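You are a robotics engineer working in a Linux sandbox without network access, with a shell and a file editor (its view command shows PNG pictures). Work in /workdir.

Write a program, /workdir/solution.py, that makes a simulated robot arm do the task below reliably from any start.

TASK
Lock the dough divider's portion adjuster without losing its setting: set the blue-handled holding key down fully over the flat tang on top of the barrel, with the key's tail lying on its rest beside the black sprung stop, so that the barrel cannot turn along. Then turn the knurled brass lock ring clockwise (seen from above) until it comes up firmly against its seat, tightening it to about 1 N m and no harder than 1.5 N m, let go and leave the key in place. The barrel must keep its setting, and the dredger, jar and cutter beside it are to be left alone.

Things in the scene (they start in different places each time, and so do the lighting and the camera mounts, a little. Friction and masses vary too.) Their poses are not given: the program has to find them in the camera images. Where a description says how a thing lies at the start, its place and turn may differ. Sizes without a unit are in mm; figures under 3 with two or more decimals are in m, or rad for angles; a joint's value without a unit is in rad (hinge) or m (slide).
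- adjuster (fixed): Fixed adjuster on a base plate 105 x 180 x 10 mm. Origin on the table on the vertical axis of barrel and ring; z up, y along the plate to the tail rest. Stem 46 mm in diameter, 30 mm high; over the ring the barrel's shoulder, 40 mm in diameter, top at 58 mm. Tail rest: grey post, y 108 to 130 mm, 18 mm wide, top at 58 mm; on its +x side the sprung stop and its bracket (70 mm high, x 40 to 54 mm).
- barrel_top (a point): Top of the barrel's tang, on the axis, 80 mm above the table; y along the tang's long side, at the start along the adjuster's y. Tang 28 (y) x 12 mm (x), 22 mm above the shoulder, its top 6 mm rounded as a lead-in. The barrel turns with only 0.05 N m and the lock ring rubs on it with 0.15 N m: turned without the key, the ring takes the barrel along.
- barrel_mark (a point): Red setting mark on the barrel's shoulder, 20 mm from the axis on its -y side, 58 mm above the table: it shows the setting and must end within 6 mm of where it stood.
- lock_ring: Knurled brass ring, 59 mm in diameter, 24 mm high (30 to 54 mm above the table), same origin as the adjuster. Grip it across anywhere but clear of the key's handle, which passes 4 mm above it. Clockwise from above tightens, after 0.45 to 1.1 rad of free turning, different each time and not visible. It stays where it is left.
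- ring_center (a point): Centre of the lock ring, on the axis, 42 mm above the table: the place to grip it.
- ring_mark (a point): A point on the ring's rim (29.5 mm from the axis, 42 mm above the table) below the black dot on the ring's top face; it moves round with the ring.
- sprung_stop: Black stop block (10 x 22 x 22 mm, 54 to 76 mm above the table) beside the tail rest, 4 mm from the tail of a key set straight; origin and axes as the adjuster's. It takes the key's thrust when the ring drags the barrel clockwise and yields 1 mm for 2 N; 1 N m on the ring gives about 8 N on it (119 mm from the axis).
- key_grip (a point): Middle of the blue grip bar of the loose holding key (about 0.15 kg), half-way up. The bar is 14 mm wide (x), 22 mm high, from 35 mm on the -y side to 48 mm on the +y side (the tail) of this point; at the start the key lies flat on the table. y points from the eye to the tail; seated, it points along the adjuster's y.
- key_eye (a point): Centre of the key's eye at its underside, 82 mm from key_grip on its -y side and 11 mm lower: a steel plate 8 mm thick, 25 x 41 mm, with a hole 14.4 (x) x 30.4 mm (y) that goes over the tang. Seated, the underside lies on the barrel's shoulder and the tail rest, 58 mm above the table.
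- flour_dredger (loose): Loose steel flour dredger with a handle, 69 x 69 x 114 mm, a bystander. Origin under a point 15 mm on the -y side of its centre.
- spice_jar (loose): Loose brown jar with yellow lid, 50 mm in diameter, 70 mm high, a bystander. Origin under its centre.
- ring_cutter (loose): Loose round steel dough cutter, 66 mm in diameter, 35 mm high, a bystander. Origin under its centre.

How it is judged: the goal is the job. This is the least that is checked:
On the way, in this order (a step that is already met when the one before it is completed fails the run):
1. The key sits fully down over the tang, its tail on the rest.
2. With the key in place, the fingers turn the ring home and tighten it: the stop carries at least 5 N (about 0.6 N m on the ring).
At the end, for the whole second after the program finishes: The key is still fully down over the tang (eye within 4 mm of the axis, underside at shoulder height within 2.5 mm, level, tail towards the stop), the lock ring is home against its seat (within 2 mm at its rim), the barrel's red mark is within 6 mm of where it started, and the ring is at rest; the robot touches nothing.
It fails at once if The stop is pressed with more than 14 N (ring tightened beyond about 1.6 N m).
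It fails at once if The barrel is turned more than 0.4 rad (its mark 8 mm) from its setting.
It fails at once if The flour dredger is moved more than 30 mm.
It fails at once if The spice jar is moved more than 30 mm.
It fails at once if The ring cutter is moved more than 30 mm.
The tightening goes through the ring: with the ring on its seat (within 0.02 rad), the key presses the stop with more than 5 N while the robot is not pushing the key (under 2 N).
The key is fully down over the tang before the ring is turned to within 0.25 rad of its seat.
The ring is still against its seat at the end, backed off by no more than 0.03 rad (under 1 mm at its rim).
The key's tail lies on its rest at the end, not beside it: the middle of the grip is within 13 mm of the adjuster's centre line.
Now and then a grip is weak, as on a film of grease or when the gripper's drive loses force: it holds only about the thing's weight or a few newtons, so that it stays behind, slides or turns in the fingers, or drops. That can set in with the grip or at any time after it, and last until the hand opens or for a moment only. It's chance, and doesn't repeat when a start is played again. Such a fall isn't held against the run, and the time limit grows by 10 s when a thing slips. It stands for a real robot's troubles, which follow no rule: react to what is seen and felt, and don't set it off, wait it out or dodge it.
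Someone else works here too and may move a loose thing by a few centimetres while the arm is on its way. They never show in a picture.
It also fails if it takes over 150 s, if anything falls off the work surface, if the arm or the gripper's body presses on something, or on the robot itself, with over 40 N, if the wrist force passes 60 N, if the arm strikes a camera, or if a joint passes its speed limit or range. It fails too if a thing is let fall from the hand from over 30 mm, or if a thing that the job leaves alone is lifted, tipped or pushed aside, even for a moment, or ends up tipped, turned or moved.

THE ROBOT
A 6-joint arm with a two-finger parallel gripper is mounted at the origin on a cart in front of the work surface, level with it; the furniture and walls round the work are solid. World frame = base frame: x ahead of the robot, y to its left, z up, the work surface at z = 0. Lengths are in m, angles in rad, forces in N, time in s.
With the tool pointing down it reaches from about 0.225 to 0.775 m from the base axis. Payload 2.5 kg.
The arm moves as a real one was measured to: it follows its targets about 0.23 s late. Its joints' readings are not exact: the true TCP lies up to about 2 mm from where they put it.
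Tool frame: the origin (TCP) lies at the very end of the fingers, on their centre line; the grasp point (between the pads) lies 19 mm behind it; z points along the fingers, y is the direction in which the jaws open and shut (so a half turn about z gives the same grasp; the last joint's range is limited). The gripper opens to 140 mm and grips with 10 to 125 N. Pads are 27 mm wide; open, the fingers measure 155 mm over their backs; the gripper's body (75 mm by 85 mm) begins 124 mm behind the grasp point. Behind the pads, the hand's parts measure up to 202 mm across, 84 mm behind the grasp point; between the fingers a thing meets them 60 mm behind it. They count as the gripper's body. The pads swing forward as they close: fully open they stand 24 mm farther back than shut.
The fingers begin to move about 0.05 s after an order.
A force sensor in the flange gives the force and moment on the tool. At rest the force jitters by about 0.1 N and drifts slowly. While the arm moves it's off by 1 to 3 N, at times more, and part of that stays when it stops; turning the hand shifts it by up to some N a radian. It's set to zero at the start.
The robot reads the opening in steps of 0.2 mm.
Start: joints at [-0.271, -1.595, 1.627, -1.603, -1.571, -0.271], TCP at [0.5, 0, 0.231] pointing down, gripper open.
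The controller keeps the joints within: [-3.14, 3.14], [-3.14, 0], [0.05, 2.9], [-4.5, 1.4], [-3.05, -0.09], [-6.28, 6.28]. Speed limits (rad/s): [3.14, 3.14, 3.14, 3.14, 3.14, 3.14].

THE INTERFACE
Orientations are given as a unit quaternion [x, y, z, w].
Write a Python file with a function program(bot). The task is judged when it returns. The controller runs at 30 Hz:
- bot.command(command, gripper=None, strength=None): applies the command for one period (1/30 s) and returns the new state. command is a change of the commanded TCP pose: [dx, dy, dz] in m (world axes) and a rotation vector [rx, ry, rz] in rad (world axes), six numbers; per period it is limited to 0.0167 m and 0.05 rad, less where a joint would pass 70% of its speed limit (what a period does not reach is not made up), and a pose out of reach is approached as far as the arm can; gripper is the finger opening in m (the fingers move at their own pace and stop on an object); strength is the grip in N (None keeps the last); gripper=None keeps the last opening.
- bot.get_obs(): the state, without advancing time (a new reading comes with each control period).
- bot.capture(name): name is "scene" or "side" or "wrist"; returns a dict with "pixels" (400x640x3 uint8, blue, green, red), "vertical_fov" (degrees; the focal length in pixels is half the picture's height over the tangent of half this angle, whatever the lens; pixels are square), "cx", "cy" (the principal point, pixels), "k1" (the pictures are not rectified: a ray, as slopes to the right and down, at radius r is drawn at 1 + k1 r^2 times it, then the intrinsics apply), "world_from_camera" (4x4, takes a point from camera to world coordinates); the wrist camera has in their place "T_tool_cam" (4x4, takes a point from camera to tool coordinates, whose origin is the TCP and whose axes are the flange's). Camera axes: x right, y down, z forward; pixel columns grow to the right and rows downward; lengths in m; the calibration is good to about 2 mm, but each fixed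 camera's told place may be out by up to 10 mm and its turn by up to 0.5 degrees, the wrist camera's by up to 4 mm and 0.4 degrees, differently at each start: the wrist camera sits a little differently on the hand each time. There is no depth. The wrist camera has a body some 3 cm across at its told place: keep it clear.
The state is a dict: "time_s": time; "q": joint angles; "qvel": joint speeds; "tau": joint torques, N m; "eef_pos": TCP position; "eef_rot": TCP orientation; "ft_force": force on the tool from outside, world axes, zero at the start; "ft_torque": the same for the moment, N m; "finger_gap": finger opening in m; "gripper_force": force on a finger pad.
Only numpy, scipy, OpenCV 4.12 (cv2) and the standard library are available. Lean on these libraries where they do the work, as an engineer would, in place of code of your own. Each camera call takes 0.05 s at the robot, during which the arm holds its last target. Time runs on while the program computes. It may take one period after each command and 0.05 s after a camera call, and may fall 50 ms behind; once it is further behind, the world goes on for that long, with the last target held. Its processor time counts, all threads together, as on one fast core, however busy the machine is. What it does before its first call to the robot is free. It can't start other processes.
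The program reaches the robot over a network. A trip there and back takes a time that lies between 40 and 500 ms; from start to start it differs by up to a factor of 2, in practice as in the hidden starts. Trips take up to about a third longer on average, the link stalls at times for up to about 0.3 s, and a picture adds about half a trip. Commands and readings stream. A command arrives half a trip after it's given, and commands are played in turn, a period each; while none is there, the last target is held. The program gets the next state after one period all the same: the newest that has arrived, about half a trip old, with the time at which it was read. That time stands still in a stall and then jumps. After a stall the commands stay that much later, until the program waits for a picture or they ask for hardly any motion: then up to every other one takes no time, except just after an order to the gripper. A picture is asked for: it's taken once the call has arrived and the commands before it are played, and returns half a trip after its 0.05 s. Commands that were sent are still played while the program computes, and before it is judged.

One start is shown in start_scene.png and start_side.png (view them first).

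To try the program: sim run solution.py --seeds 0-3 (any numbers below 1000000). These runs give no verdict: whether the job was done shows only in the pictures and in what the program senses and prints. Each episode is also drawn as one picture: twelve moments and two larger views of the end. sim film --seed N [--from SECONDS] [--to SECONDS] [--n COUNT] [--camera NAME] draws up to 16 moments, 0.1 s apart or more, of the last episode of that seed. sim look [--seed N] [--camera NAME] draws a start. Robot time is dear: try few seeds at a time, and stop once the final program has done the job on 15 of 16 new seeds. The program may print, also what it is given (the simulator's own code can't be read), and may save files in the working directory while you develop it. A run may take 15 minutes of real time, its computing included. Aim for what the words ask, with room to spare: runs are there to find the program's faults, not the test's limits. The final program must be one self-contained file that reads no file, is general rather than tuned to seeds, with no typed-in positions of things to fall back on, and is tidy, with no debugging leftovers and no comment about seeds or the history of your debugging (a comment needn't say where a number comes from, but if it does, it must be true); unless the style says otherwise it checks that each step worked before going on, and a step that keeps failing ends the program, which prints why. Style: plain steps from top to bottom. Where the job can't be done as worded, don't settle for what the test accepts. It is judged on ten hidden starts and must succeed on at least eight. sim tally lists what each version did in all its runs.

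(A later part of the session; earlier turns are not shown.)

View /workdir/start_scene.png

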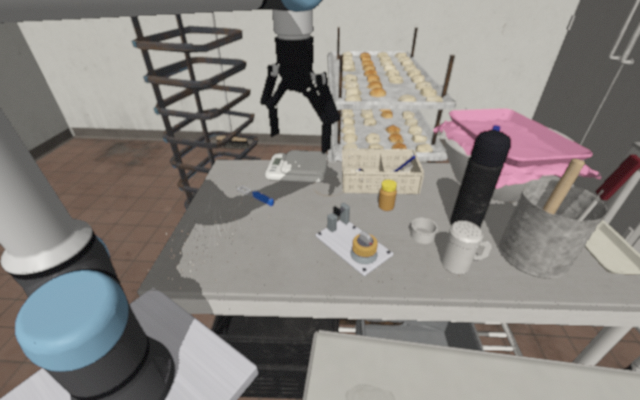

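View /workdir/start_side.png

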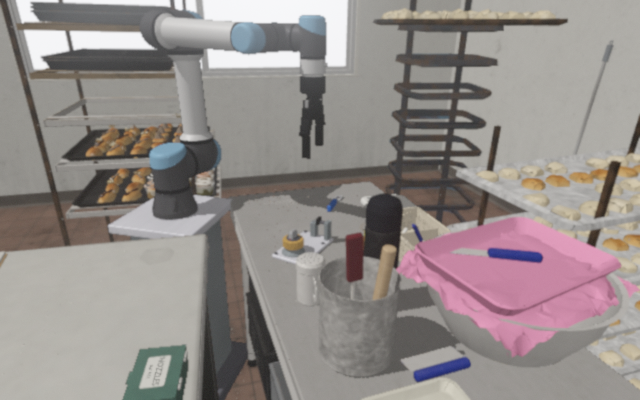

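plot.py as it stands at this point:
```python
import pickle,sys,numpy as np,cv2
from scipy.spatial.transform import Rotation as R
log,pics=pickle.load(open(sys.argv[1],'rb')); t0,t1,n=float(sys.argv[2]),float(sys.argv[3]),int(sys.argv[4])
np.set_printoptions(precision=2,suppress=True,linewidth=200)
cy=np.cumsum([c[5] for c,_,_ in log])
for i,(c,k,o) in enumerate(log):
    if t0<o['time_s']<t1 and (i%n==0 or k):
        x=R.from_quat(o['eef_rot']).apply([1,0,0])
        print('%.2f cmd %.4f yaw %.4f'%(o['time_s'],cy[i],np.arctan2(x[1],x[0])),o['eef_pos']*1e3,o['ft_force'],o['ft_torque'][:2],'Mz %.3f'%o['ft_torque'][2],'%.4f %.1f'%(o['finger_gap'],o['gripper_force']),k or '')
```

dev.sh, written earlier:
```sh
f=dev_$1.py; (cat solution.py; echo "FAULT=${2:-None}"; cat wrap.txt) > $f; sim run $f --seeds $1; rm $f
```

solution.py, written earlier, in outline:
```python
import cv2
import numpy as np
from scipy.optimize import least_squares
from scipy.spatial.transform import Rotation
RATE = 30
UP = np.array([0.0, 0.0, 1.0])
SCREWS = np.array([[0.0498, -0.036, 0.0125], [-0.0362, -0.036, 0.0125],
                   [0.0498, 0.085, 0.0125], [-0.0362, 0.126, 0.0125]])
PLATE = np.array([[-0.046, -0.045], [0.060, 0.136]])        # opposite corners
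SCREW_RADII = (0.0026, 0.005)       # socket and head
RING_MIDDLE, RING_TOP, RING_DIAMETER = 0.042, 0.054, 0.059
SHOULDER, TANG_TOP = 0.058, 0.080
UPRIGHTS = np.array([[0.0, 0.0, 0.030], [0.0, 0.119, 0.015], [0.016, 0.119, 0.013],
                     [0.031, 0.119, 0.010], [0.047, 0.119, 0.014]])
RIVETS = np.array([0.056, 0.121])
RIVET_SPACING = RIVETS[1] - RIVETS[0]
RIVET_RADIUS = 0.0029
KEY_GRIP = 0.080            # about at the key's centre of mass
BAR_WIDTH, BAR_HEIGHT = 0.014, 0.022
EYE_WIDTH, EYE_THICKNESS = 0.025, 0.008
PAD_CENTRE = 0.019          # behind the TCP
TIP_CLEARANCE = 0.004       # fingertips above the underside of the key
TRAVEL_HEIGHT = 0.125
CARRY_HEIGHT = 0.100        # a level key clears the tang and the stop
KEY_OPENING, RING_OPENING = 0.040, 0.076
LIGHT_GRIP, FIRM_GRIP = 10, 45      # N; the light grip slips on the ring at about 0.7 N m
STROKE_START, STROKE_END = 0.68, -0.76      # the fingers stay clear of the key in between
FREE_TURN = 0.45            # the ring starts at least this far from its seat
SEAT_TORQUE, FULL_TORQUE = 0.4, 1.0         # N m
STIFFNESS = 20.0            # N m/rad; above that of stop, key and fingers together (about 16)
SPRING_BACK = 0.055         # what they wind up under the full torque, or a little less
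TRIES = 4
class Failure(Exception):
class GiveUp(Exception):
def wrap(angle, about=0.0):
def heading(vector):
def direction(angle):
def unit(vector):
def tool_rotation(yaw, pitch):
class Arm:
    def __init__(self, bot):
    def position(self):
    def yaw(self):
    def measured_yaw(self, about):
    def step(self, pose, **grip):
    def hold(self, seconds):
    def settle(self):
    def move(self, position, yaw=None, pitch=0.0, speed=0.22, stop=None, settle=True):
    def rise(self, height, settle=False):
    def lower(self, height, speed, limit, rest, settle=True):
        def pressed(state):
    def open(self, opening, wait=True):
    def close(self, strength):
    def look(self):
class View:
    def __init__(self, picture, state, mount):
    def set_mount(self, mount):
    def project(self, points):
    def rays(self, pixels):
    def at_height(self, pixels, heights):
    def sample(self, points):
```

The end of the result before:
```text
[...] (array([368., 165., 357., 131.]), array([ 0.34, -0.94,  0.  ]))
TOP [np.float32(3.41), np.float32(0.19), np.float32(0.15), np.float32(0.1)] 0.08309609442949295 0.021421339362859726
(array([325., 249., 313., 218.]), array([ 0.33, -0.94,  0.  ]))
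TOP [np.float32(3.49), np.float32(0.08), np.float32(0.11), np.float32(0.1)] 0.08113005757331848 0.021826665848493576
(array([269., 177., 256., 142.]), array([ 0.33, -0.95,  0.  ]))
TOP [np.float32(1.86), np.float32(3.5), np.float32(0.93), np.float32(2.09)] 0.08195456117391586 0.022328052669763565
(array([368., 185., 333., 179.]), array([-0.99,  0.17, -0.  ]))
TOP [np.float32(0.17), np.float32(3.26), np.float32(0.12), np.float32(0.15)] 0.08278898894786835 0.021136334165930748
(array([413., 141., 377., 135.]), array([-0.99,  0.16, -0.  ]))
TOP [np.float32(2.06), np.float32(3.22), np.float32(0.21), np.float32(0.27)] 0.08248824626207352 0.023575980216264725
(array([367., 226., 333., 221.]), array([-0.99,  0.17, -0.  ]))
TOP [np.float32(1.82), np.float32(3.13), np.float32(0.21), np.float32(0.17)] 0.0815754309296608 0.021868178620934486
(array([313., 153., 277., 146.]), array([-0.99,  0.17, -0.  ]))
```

```bash
cd /workdir; sh dev.sh 9 "('drop',18)" >o2 &  sh dev.sh 10 "('drop',28)" >o3; wait; cat o2 o3
```

```text
seed 9: stopped at 150.01 s: out of time (150.01 s, 0.05 s of it while the program computed)
  peaks (forces smoothed over 0.04 s; joint_speed as a share of its limit): {'wrist_N': 36.27, 'joint_speed': 0.37}; upsets: ['holding_key was moved 22 mm at 13.6 s']
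  printed:
       seat err mm [-71.1 243.7 -58.  -80.1 243.1 -58. ]
       INJECT drop 26.5917
    seating the key: the grip on the key gave way
    TOP [np.float32(3.7), np.float32(0.16), np.float32(0.06), np.float32(0.07)] 0.08214249461889267 0.02117813751101494
    TOP [np.float32(3.42), np.float32(0.82), np.float32(0.16), np.float32(0.09)] 0.0795716643333435 0.020576711744070053
    seating the key: it lies on its side and is rolled upright
    seating the key: the key is not where it was seen
    TOP [np.float32(3.68), np.float32(0.45), np.float32(0.1), np.float32(0.1)] 0.08215803653001785 0.02120986394584179
    TOP [np.float32(3.57), np.float32(1.58), np.float32(0.16), np.float32(0.11)] 0.08062483370304108 0.020495055243372917
    seating the key: it lies on its side and is rolled upright
    seating the key: the key is not where it was seen
    TOP [np.float32(3.84), np.float32(0.53), np.float32(0.1), np.float32(0.11)] 0.08147066831588745 0.021144650876522064
    TOP [np.float32(3.59), np.float32(1.71), np.float32(0.13), np.float32(0.17)] 0.07957392185926437 0.020415354520082474
    seating the key: it lies on its side and is rolled upright
    seating the key: the key is not where it was seen
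    TOP [np.float32(3.7), np.float32(0.52), np.float32(0.12), np.float32(0.11)] 0.08191650360822678 0.021328173577785492
    TOP [np.float32(3.66), np.float32(1.92), np.float32(0.17), np.float32(0.08)] 0.08074449747800827 0.02041417360305786
    seating the key: it lies on its side and is rolled upright
    seating the key: the key is not where it was seen
    TOP [np.float32(3.54), np.float32(0.21), np.float32(0.11), np.float32(0.17)] 0.08226609975099564 0.021238915622234344
    TOP [np.float32(3.7), np.float32(1.38), np.float32(0.18), np.float32(0.11)] 0.07956849783658981 0.020400304347276688
    seating the key: it lies on its side and is rolled upright
seed 9 drawn, picture: /workdir/pics/film_15_9.png
1 run
seed 10: ran (145.52 s, 0.07 s of it while the program computed)
  peaks (forces smoothed over 0.04 s; joint_speed as a share of its limit): {'wrist_N': 37.93, 'joint_speed': 0.42}
  printed:
       seat err mm [-154.5  213.7  -58.  -198.8  196.1  -58. ]
       INJECT drop 24.4417
    seating the key: the grip on the key gave way
    TOP [np.float32(1.85), np.float32(3.52), np.float32(0.9), np.float32(2.08)] 0.08240779489278793 0.022447941824793816
    TOP [np.float32(0.19), np.float32(2.93), np.float32(0.14), np.float32(0.14)] 0.08145802468061447 0.020812436938285828
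    seating the key: it lies on its side and is rolled upright
    seating the key: the key is not where it was seen
    TOP [np.float32(1.74), np.float32(3.4), np.float32(0.16), np.float32(2.11)] 0.08313706517219543 0.022405769675970078
    TOP [np.float32(0.11), np.float32(3.42), np.float32(0.19), np.float32(0.14)] 0.08038951456546783 0.020866602659225464
    seating the key: it lies on its side and is rolled upright
    seating the key: the key is not where it was seen
    TOP [np.float32(0.89), np.float32(3.53), np.float32(0.17), np.float32(2.15)] 0.08238409459590912 0.022537535056471825
    TOP [np.float32(0.12), np.float32(3.5), np.float32(0.18), np.float32(0.16)] 0.08158186823129654 0.021208299323916435
    seating the key: it lies on its side and is rolled upright
    seating the key: the key is not where it was seen
    TOP [np.float32(1.62), np.float32(3.49), np.float32(0.16), np.float32(2.06)] 0.08248632401227951 0.02224922738969326
    TOP [np.float32(0.16), np.float32(3.29), np.float32(0.18), np.float32(0.12)] 0.08146122843027115 0.02101719193160534
    seating the key: it lies on its side and is rolled upright
    seating the key: the key is not where it was seen
    TOP [np.float32(1.29), np.float32(3.5), np.float32(0.17), np.float32(2.01)] 0.08222182840108871 0.02195877954363823
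    TOP [np.float32(0.13), np.float32(3.15), np.float32(0.25), np.float32(0.14)] 0.08146543800830841 0.021697139367461205
    seating the key: it lies on its side and is rolled upright
    seating the key: the key is not where it was seen
    stopped: the key could not be seated
    d/r_061818_904.pkl
seed 10 drawn, picture: /workdir/pics/film_16_10.png
1 run
```

```bash
cd /workdir; python3 plot.py d/r_061818_904.pkl 35 46 5; sim film --seed 10 --from 39 --to 45 --n 12 --camera wrist
```

```text
35.19 cmd -0.1803 yaw -0.7536 [427.72 -63.5  125.02] [-0.58 -0.02  1.22] [-0.01  0.02] Mz -0.019 0.0000 0.0 
35.32 cmd -0.1685 yaw -0.6104 [426.22 -69.6  125.02] [-0.08  1.09 -0.84] [-0.02 -0.02] Mz -0.025 0.0000 0.0 
35.51 cmd -0.1685 yaw -0.4004 [424.01 -78.58 125.  ] [ 0.86  1.38 -0.16] [-0.03  0.02] Mz -0.016 0.0000 0.0 
35.69 cmd -0.1685 yaw -0.2517 [422.44 -84.95 125.02] [0.26 0.45 0.27] [-0.03  0.01] Mz -0.002 0.0000 0.0 
35.85 cmd -0.1685 yaw -0.1932 [421.92 -87.47 123.31] [-0.18 -0.66 -0.15] [-0.02  0.  ] Mz -0.000 0.0000 0.0 
36.02 cmd -0.1685 yaw -0.1746 [421.96 -88.36 111.56] [-0.13 -0.09  1.29] [-0.    0.01] Mz 0.017 0.0000 0.0 
36.18 cmd -0.1685 yaw -0.1700 [422.2  -88.72  86.26] [0.61 1.01 1.95] [-0.02  0.01] Mz 0.002 0.0000 0.0 
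36.35 cmd -0.1685 yaw -0.1689 [422.08 -88.71  57.29] [ 0.3  -0.21 -0.81] [-0.01 -0.  ] Mz -0.010 0.0000 0.0 
36.52 cmd -0.1685 yaw -0.1686 [421.65 -88.48  37.58] [-0.35 -0.28 -0.1 ] [-0.   -0.01] Mz -0.003 0.0000 0.0 
36.66 cmd -0.1685 yaw -0.1686 [421.59 -88.46  31.92] [ 0.42 -0.34  0.71] [0.   0.01] Mz 0.002 0.0000 0.0 
36.85 cmd -0.1685 yaw -0.1685 [421.55 -88.4   29.56] [ 0.05 -0.38  0.45] [0.   0.01] Mz 0.016 0.0000 0.0 
37.02 cmd -0.1685 yaw -0.1685 [421.55 -88.42  29.14] [ 0.07 -0.15  0.8 ] [-0.01  0.02] Mz 0.011 0.0000 0.0 
37.17 cmd -0.1685 yaw -0.1686 [421.55 -88.42  29.05] [-0.24 -0.33  0.59] [-0.01  0.02] Mz -0.001 0.0000 0.0 
37.32 cmd -0.1685 yaw -0.1685 [421.54 -88.43  29.01] [-0.18 -0.27  0.63] [-0.01  0.02] Mz 0.004 0.0000 0.0 
37.50 cmd -0.1685 yaw -0.1685 [421.54 -88.41  29.01] [0.05 0.01 0.67] [-0.01  0.03] Mz -0.002 0.0000 0.0 
37.68 cmd -0.1685 yaw -0.1685 [421.55 -88.41  29.01] [-0.12 -0.18  0.59] [-0.01  0.02] Mz -0.002 0.0000 0.0 
37.84 cmd -0.1685 yaw -0.1685 [421.55 -88.43  28.94] [-0.51 -0.08  0.78] [-0.02  0.03] Mz -0.008 0.0000 0.0 
38.02 cmd -0.1685 yaw -0.1685 [421.53 -88.42  28.73] [-0.19  0.08  0.35] [-0.01  0.01] Mz -0.005 0.0000 0.0 
38.18 cmd -0.1685 yaw -0.1685 [421.54 -88.42  28.5 ] [-0.06 -0.39  0.61] [-0.01  0.02] Mz 0.002 0.0000 0.0 
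38.34 cmd -0.1685 yaw -0.1685 [421.55 -88.42  28.27] [-0.22  0.42  0.33] [-0.01  0.01] Mz -0.009 0.0000 0.0 
38.52 cmd -0.1685 yaw -0.1685 [421.55 -88.42  27.98] [-0.23  0.18  0.26] [-0. -0.] Mz -0.011 0.0000 0.0 
38.65 cmd -0.1685 yaw -0.1685 [421.55 -88.43  27.79] [-0.47 -0.15  0.57] [-0.01  0.01] Mz -0.009 0.0000 0.0 
38.84 cmd -0.1685 yaw -0.1685 [421.55 -88.42  27.52] [-0.58 -0.24  0.39] [-0. -0.] Mz -0.008 0.0000 0.0 
39.00 cmd -0.1685 yaw -0.1685 [421.54 -88.42  27.25] [-0.29  0.25  0.12] [-0.  0.] Mz -0.001 0.0000 0.0 
39.18 cmd -0.1685 yaw -0.1686 [421.53 -88.41  26.96] [-0.69 -0.09  0.51] [-0.01  0.01] Mz -0.008 0.0000 0.0 
39.33 cmd -0.1685 yaw -0.1686 [421.55 -88.44  26.79] [-0.73  0.4   0.26] [-0.01  0.01] Mz -0.011 0.0000 0.0 
39.52 cmd -0.1685 yaw -0.1686 [421.56 -88.43  26.51] [-0.44  0.18  0.55] [-0.01  0.  ] Mz -0.018 0.0000 0.0 
39.64 cmd -0.1685 yaw -0.1686 [421.54 -88.42  26.29] [-0.59  0.41  0.35] [-0.01 -0.  ] Mz -0.020 0.0000 0.0 
39.86 cmd -0.1685 yaw -0.1685 [421.55 -88.42  25.98] [-0.67  0.17  0.16] [-0.   -0.01] Mz -0.012 0.0000 0.0 
39.98 cmd -0.1685 yaw -0.1685 [421.54 -88.42  25.79] [-0.34 -0.    0.13] [-0.01 -0.01] Mz -0.014 0.0000 0.0 
40.18 cmd -0.1685 yaw -0.1686 [421.55 -88.43  25.51] [-0.3  -0.11  0.44] [-0.   -0.01] Mz -0.006 0.0000 0.0 
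40.36 cmd -0.1685 yaw -0.1686 [421.56 -88.43  25.25] [-0.07  0.29  0.21] [-0. -0.] Mz -0.003 0.0000 0.0 
40.52 cmd -0.1685 yaw -0.1685 [421.56 -88.41  24.98] [-0.01 -0.42 -0.01] [ 0. -0.] Mz 0.005 0.0000 0.0 
40.68 cmd -0.1685 yaw -0.1685 [421.55 -88.41  24.75] [-0.24 -0.14  0.76] [-0.01  0.  ] Mz -0.003 0.0000 0.0 
40.86 cmd -0.1685 yaw -0.1686 [421.54 -88.42  24.5 ] [-0.28 -0.11  0.38] [-0.01 -0.  ] Mz -0.009 0.0000 0.0 
41.02 cmd -0.1685 yaw -0.1685 [421.56 -88.42  24.28] [-0.42  0.06  0.85] [-0.02  0.02] Mz -0.011 0.0000 0.2 
41.18 cmd -0.1685 yaw -0.1685 [421.67 -88.5   24.11] [-0.43 -0.01  2.63] [0.01 0.04] Mz -0.011 -0.0000 1.2 
41.36 cmd -0.1685 yaw -0.1686 [421.79 -88.56  23.98] [-0.65 -0.31  4.5 ] [0.05 0.07] Mz -0.001 -0.0000 2.2 
41.52 cmd -0.1685 yaw -0.1685 [421.91 -88.62  23.88] [-0.59  0.2   6.4 ] [0.07 0.1 ] Mz -0.006 -0.0000 3.2 
41.68 cmd -0.1685 yaw -0.1685 [422.04 -88.7   23.76] [-0.83 -0.22  8.71] [0.07 0.15] Mz -0.000 -0.0000 4.4 
41.85 cmd -0.1685 yaw -0.1685 [422.04 -88.7   23.81] [-0.71  0.04  7.93] [0.15 0.11] Mz 0.004 -0.0000 3.9 
42.00 cmd -0.1685 yaw -0.1685 [421.84 -88.58  24.  ] [-0.24  0.21  4.15] [0.07 0.05] Mz 0.004 -0.0000 2.0 
42.19 cmd -0.1685 yaw -0.1685 [421.69 -88.5   24.11] [-0.38 -0.03  1.91] [0.05 0.04] Mz 0.007 -0.0000 1.1 
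42.33 cmd -0.1685 yaw -0.1685 [421.66 -88.47  24.14] [-0.44 -0.37  1.88] [0.04 0.03] Mz 0.006 -0.0000 0.9 
42.52 cmd -0.1685 yaw -0.1685 [421.66 -88.49  24.08] [-0.23 -0.18  2.77] [0.03 0.03] Mz 0.012 -0.0000 1.4 
42.69 cmd -0.1685 yaw -0.1686 [421.23 -88.42  24.1 ] [0.31 0.04 2.19] [ 0.06 -0.19] Mz -0.001 -0.0000 1.2 
42.84 cmd -0.1685 yaw -0.1685 [420.4  -88.26  24.19] [ 0.61 -0.7   1.26] [-0.   -0.14] Mz 0.009 -0.0000 0.6 
42.97 cmd -0.1685 yaw -0.1685 [419.57 -88.1   24.27] [ 0.04 -0.03  0.44] [ 0.01 -0.08] Mz 0.001 -0.0000 0.2 
43.19 cmd -0.1685 yaw -0.1686 [418.22 -87.86  24.46] [ 0.08 -0.21 -0.11] [0.01 0.01] Mz 0.016 -0.0000 0.0 
43.31 cmd -0.1685 yaw -0.1686 [417.59 -87.75  24.58] [ 0.37 -0.08  0.04] [0.01 0.  ] Mz 0.015 -0.0000 0.0 
43.52 cmd -0.1685 yaw -0.1685 [416.34 -87.52  24.73] [ 0.37 -0.15 -0.01] [ 0.01 -0.01] Mz 0.013 -0.0000 0.0 
43.62 cmd -0.1685 yaw -0.1685 [415.68 -87.43  24.8 ] [-0.31 -0.2   0.1 ] [ 0.01 -0.  ] Mz 0.013 -0.0000 0.0 
43.86 cmd -0.1685 yaw -0.1686 [414.23 -87.18  24.86] [ 0.54 -0.48 -0.28] [0.02 0.01] Mz 0.020 -0.0000 0.0 
43.98 cmd -0.1685 yaw -0.1685 [413.5  -87.04  24.87] [ 0.03 -0.31 -0.49] [0.01 0.02] Mz 0.020 -0.0000 0.0 
44.14 cmd -0.1685 yaw -0.1686 [412.49 -86.89  24.86] [ 0.06 -0.3   0.07] [0.   0.02] Mz 0.015 -0.0000 0.0 
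44.36 cmd -0.1685 yaw -0.1686 [411.14 -86.66  24.76] [ 0.33 -0.41 -0.15] [ 0. -0.] Mz 0.011 -0.0000 0.0 
44.52 cmd -0.1685 yaw -0.1685 [410.15 -86.47  24.63] [ 0.12 -0.51 -0.45] [0.01 0.  ] Mz 0.021 -0.0000 0.0 
44.67 cmd -0.1685 yaw -0.1685 [409.24 -86.32  24.49] [ 0.42  0.02 -0.17] [-0.  0.] Mz 0.000 -0.0000 0.0 
44.81 cmd -0.1685 yaw -0.1686 [408.38 -86.18  24.32] [0.91 0.17 0.41] [0.   0.01] Mz 0.010 -0.0000 0.0 
45.02 cmd -0.1685 yaw -0.1685 [407.26 -86.01  24.11] [ 0.56 -0.16  1.27] [ 0.02 -0.17] Mz 0.012 -0.0000 0.8 
45.19 cmd -0.1685 yaw -0.1685 [406.41 -85.91  23.98] [1.3  0.17 3.6 ] [ 0.02 -0.32] Mz 0.002 -0.0000 1.9 
45.35 cmd -0.1685 yaw -0.1685 [405.69 -85.87  23.85] [1.21 0.38 6.67] [ 0.02 -0.42] Mz 0.005 -0.0000 3.2 
45.52 cmd -0.1685 yaw -0.1685 [404.93 -85.84  23.68] [ 2.01 -0.21  9.93] [-0.09 -0.57] Mz 0.011 -0.0000 4.7 
45.69 cmd -0.1685 yaw -0.1685 [404.28 -85.87  23.53] [ 2.19 -0.31 12.75] [-0.21 -0.82] Mz 0.003 -0.0000 6.3 
45.85 cmd -0.1685 yaw -0.1686 [403.72 -85.91  23.39] [ 2.59 -0.53 16.57] [-0.23 -1.  ] Mz -0.004 -0.0000 8.3 
picture: /workdir/pics/part_0_10.png
```

```bash
cd /workdir; python3 plot.py d/r_061818_904.pkl 45.9 49 4; python3 - <<'E' | grep -v TOP
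import pickle
from solution import *
log,pics=pickle.load(open('d/r_061818_904.pkl','rb'))
for i,c in pics[8:]:
    v=View(c,log[i][2],np.zeros(6)); p=find_toppled_key(v)
    print(round(log[i][2]['time_s']),v.tcp[2].round(2),None if p is None else ((p[0]*1e3).round(1).ravel(),p[1].round(2)))
E
sim film --seed 10 --from 41 --to 48 --n 12 --camera wrist
```

View /workdir/pics/part_0_10.png

```text
45.98 cmd -0.1685 yaw -0.1685 [403.29 -85.93  23.26] [ 2.7  -0.38 20.6 ] [-0.16 -1.17] Mz 0.002 -0.0000 10.3 
46.11 cmd -0.1685 yaw -0.1685 [402.93 -85.91  23.15] [ 2.86  0.24 24.49] [-0.03 -1.33] Mz 0.003 -0.0000 12.3 
46.26 cmd -0.1685 yaw -0.1684 [402.55 -85.92  23.02] [ 3.39  0.55 30.14] [ 0.21 -1.51] Mz 0.031 -0.0000 15.0 
46.38 cmd -0.1685 yaw -0.1684 [402.24 -85.9   22.87] [ 3.74  1.33 35.15] [ 0.45 -1.64] Mz 0.030 -0.0000 17.4 
46.46 cmd -0.1685 yaw -0.1683 [402.07 -85.89  22.8 ] [ 3.87  1.91 37.74] [ 0.62 -1.74] Mz 0.054 -0.0000 18.9 
46.66 cmd -0.1685 yaw -0.1684 [399.42 -84.86  24.41] [0.77 0.43 1.96] [ 0.19 -0.25] Mz 0.017 -0.0000 1.4 
46.78 cmd -0.1685 yaw -0.1686 [398.18 -84.43  33.43] [ 0.83 -0.68 -0.94] [ 0.01 -0.01] Mz 0.005 -0.0000 0.0 
46.82 cmd -0.1685 yaw -0.1686 [398.23 -84.47  37.55] [ 1.07 -1.19 -0.71] [ 0.01 -0.01] Mz 0.016 -0.0000 0.0 {'gripper': 0.04}
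46.88 cmd -0.1803 yaw -0.1686 [398.39 -84.58  47.45] [-0.05 -0.53 -0.22] [-0. -0.] Mz 0.003 -0.0000 0.0 
47.06 cmd -0.2510 yaw -0.1685 [398.93 -84.9   79.41] [ 0.46 -0.82 -0.58] [ 0.   -0.02] Mz -0.002 -0.0000 0.0 
47.18 cmd -0.3845 yaw -0.1685 [398.97 -84.91 100.5 ] [0.8  1.11 0.54] [-0.   -0.01] Mz -0.013 -0.0000 0.0 
47.32 cmd -0.5416 yaw -0.1687 [398.75 -84.77 115.37] [-1.11 -0.27  0.62] [ 0.02 -0.02] Mz -0.006 0.0119 0.0 
47.43 cmd -0.6987 yaw -0.1762 [398.55 -84.3  121.28] [-0.04 -0.48  0.15] [-0.   -0.01] Mz 0.010 0.0391 0.0 
47.58 cmd -0.8558 yaw -0.2226 [398.92 -82.35 123.89] [ 1.07 -0.01 -1.2 ] [-0.01  0.  ] Mz 0.009 0.0400 0.0 
47.73 cmd -1.0128 yaw -0.3340 [400.28 -77.83 124.71] [-0.76 -0.25  0.46] [-0.02  0.  ] Mz -0.008 0.0400 0.0 
47.86 cmd -1.1699 yaw -0.4703 [401.97 -72.26 124.9 ] [ 0.22 -0.22  0.61] [-0.01  0.  ] Mz -0.002 0.0400 0.0 
47.98 cmd -1.3270 yaw -0.6012 [403.62 -66.96 124.97] [-0.67 -0.69  0.65] [-0.02  0.01] Mz -0.016 0.0400 0.0 
48.03 cmd -1.4841 yaw -0.6684 [404.47 -64.22 124.99] [-1.13  0.18  0.08] [-0.01 -0.  ] Mz -0.015 0.0400 0.0 
48.26 cmd -1.6294 yaw -0.9315 [407.75 -53.55 125.  ] [1.6  0.01 0.54] [-0.01  0.03] Mz -0.015 0.0400 0.0 
48.38 cmd -1.7158 yaw -1.0647 [409.43 -48.15 125.01] [0.34 0.58 0.24] [0.03 0.01] Mz -0.020 0.0400 0.0 
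48.50 cmd -1.7393 yaw -1.1757 [410.8  -43.66 125.01] [1.12 0.6  0.22] [-0.02  0.01] Mz -0.040 0.0400 0.0 
48.66 cmd -1.7393 yaw -1.3355 [412.81 -37.23 125.01] [ 1.51 -1.25 -0.09] [-0.01  0.04] Mz -0.018 0.0400 0.0 
48.77 cmd -1.7393 yaw -1.4640 [414.43 -32.01 125.02] [1.5 0.6 0. ] [-0.01  0.02] Mz -0.038 0.0400 0.0 
48.92 cmd -1.7393 yaw -1.6076 [416.22 -26.15 125.02] [1.04 0.71 0.44] [0.02 0.02] Mz -0.040 0.0400 0.0 
30 0.35 (array([432.6, -41.9,  16. , 443.3,  22.2,  16. ]), array([-0.99,  0.17, -0.  ]))
34 0.13 (array([434.5, -46.7,  16. , 445.3,  17.4,  16. ]), array([-0.99,  0.17, -0.  ]))
50 0.13 (array([427.7, -45.9,  16. , 443.2,  17.2,  16. ]), array([-0.97,  0.24, -0.  ]))
54 0.35 (array([426.2, -42.2,  16. , 442.1,  20.8,  16. ]), array([-0.97,  0.24, -0.  ]))
57 0.13 (array([428.2, -46.6,  16. , 444.1,  16.5,  16. ]), array([-0.97,  0.24, -0.  ]))
73 0.13 (array([422.1, -45.3,  16. , 442.2,  16.5,  16. ]), array([-0.95,  0.31, -0.  ]))
77 0.35 (array([421. , -41.2,  16. , 439.9,  21. ,  16. ]), array([-0.96,  0.29, -0.  ]))
80 0.13 (array([422.4, -45.9,  16. , 442.1,  16. ,  16. ]), array([-0.95,  0.3 , -0.  ]))
97 0.12 (array([416.2, -44.3,  16. , 441. ,  15.8,  16. ]), array([-0.92,  0.38, -0.  ]))
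100 0.35 (array([414.9, -39.9,  16. , 439.8,  20.1,  16. ]), array([-0.92,  0.38, -0.  ]))
104 0.12 (array([416.5, -44.8,  16. , 441.5,  15.2,  16. ]), array([-0.92,  0.38, -0.  ]))
120 0.12 (array([411. , -42.9,  16. , 439.4,  15.6,  16. ]), array([-0.9 ,  0.44, -0.  ]))
124 0.35 (array([409.6, -38.3,  16. , 438. ,  20.1,  16. ]), array([-0.9 ,  0.44, -0.  ]))
127 0.13 (array([411.4, -43.4,  16. , 439.9,  15. ,  16. ]), array([-0.9 ,  0.44, -0.  ]))
144 0.12 (array([405.9, -41.2,  16. , 437.9,  15.5,  16. ]), array([-0.87,  0.49, -0.  ]))
picture: /workdir/pics/part_1_10.png
```

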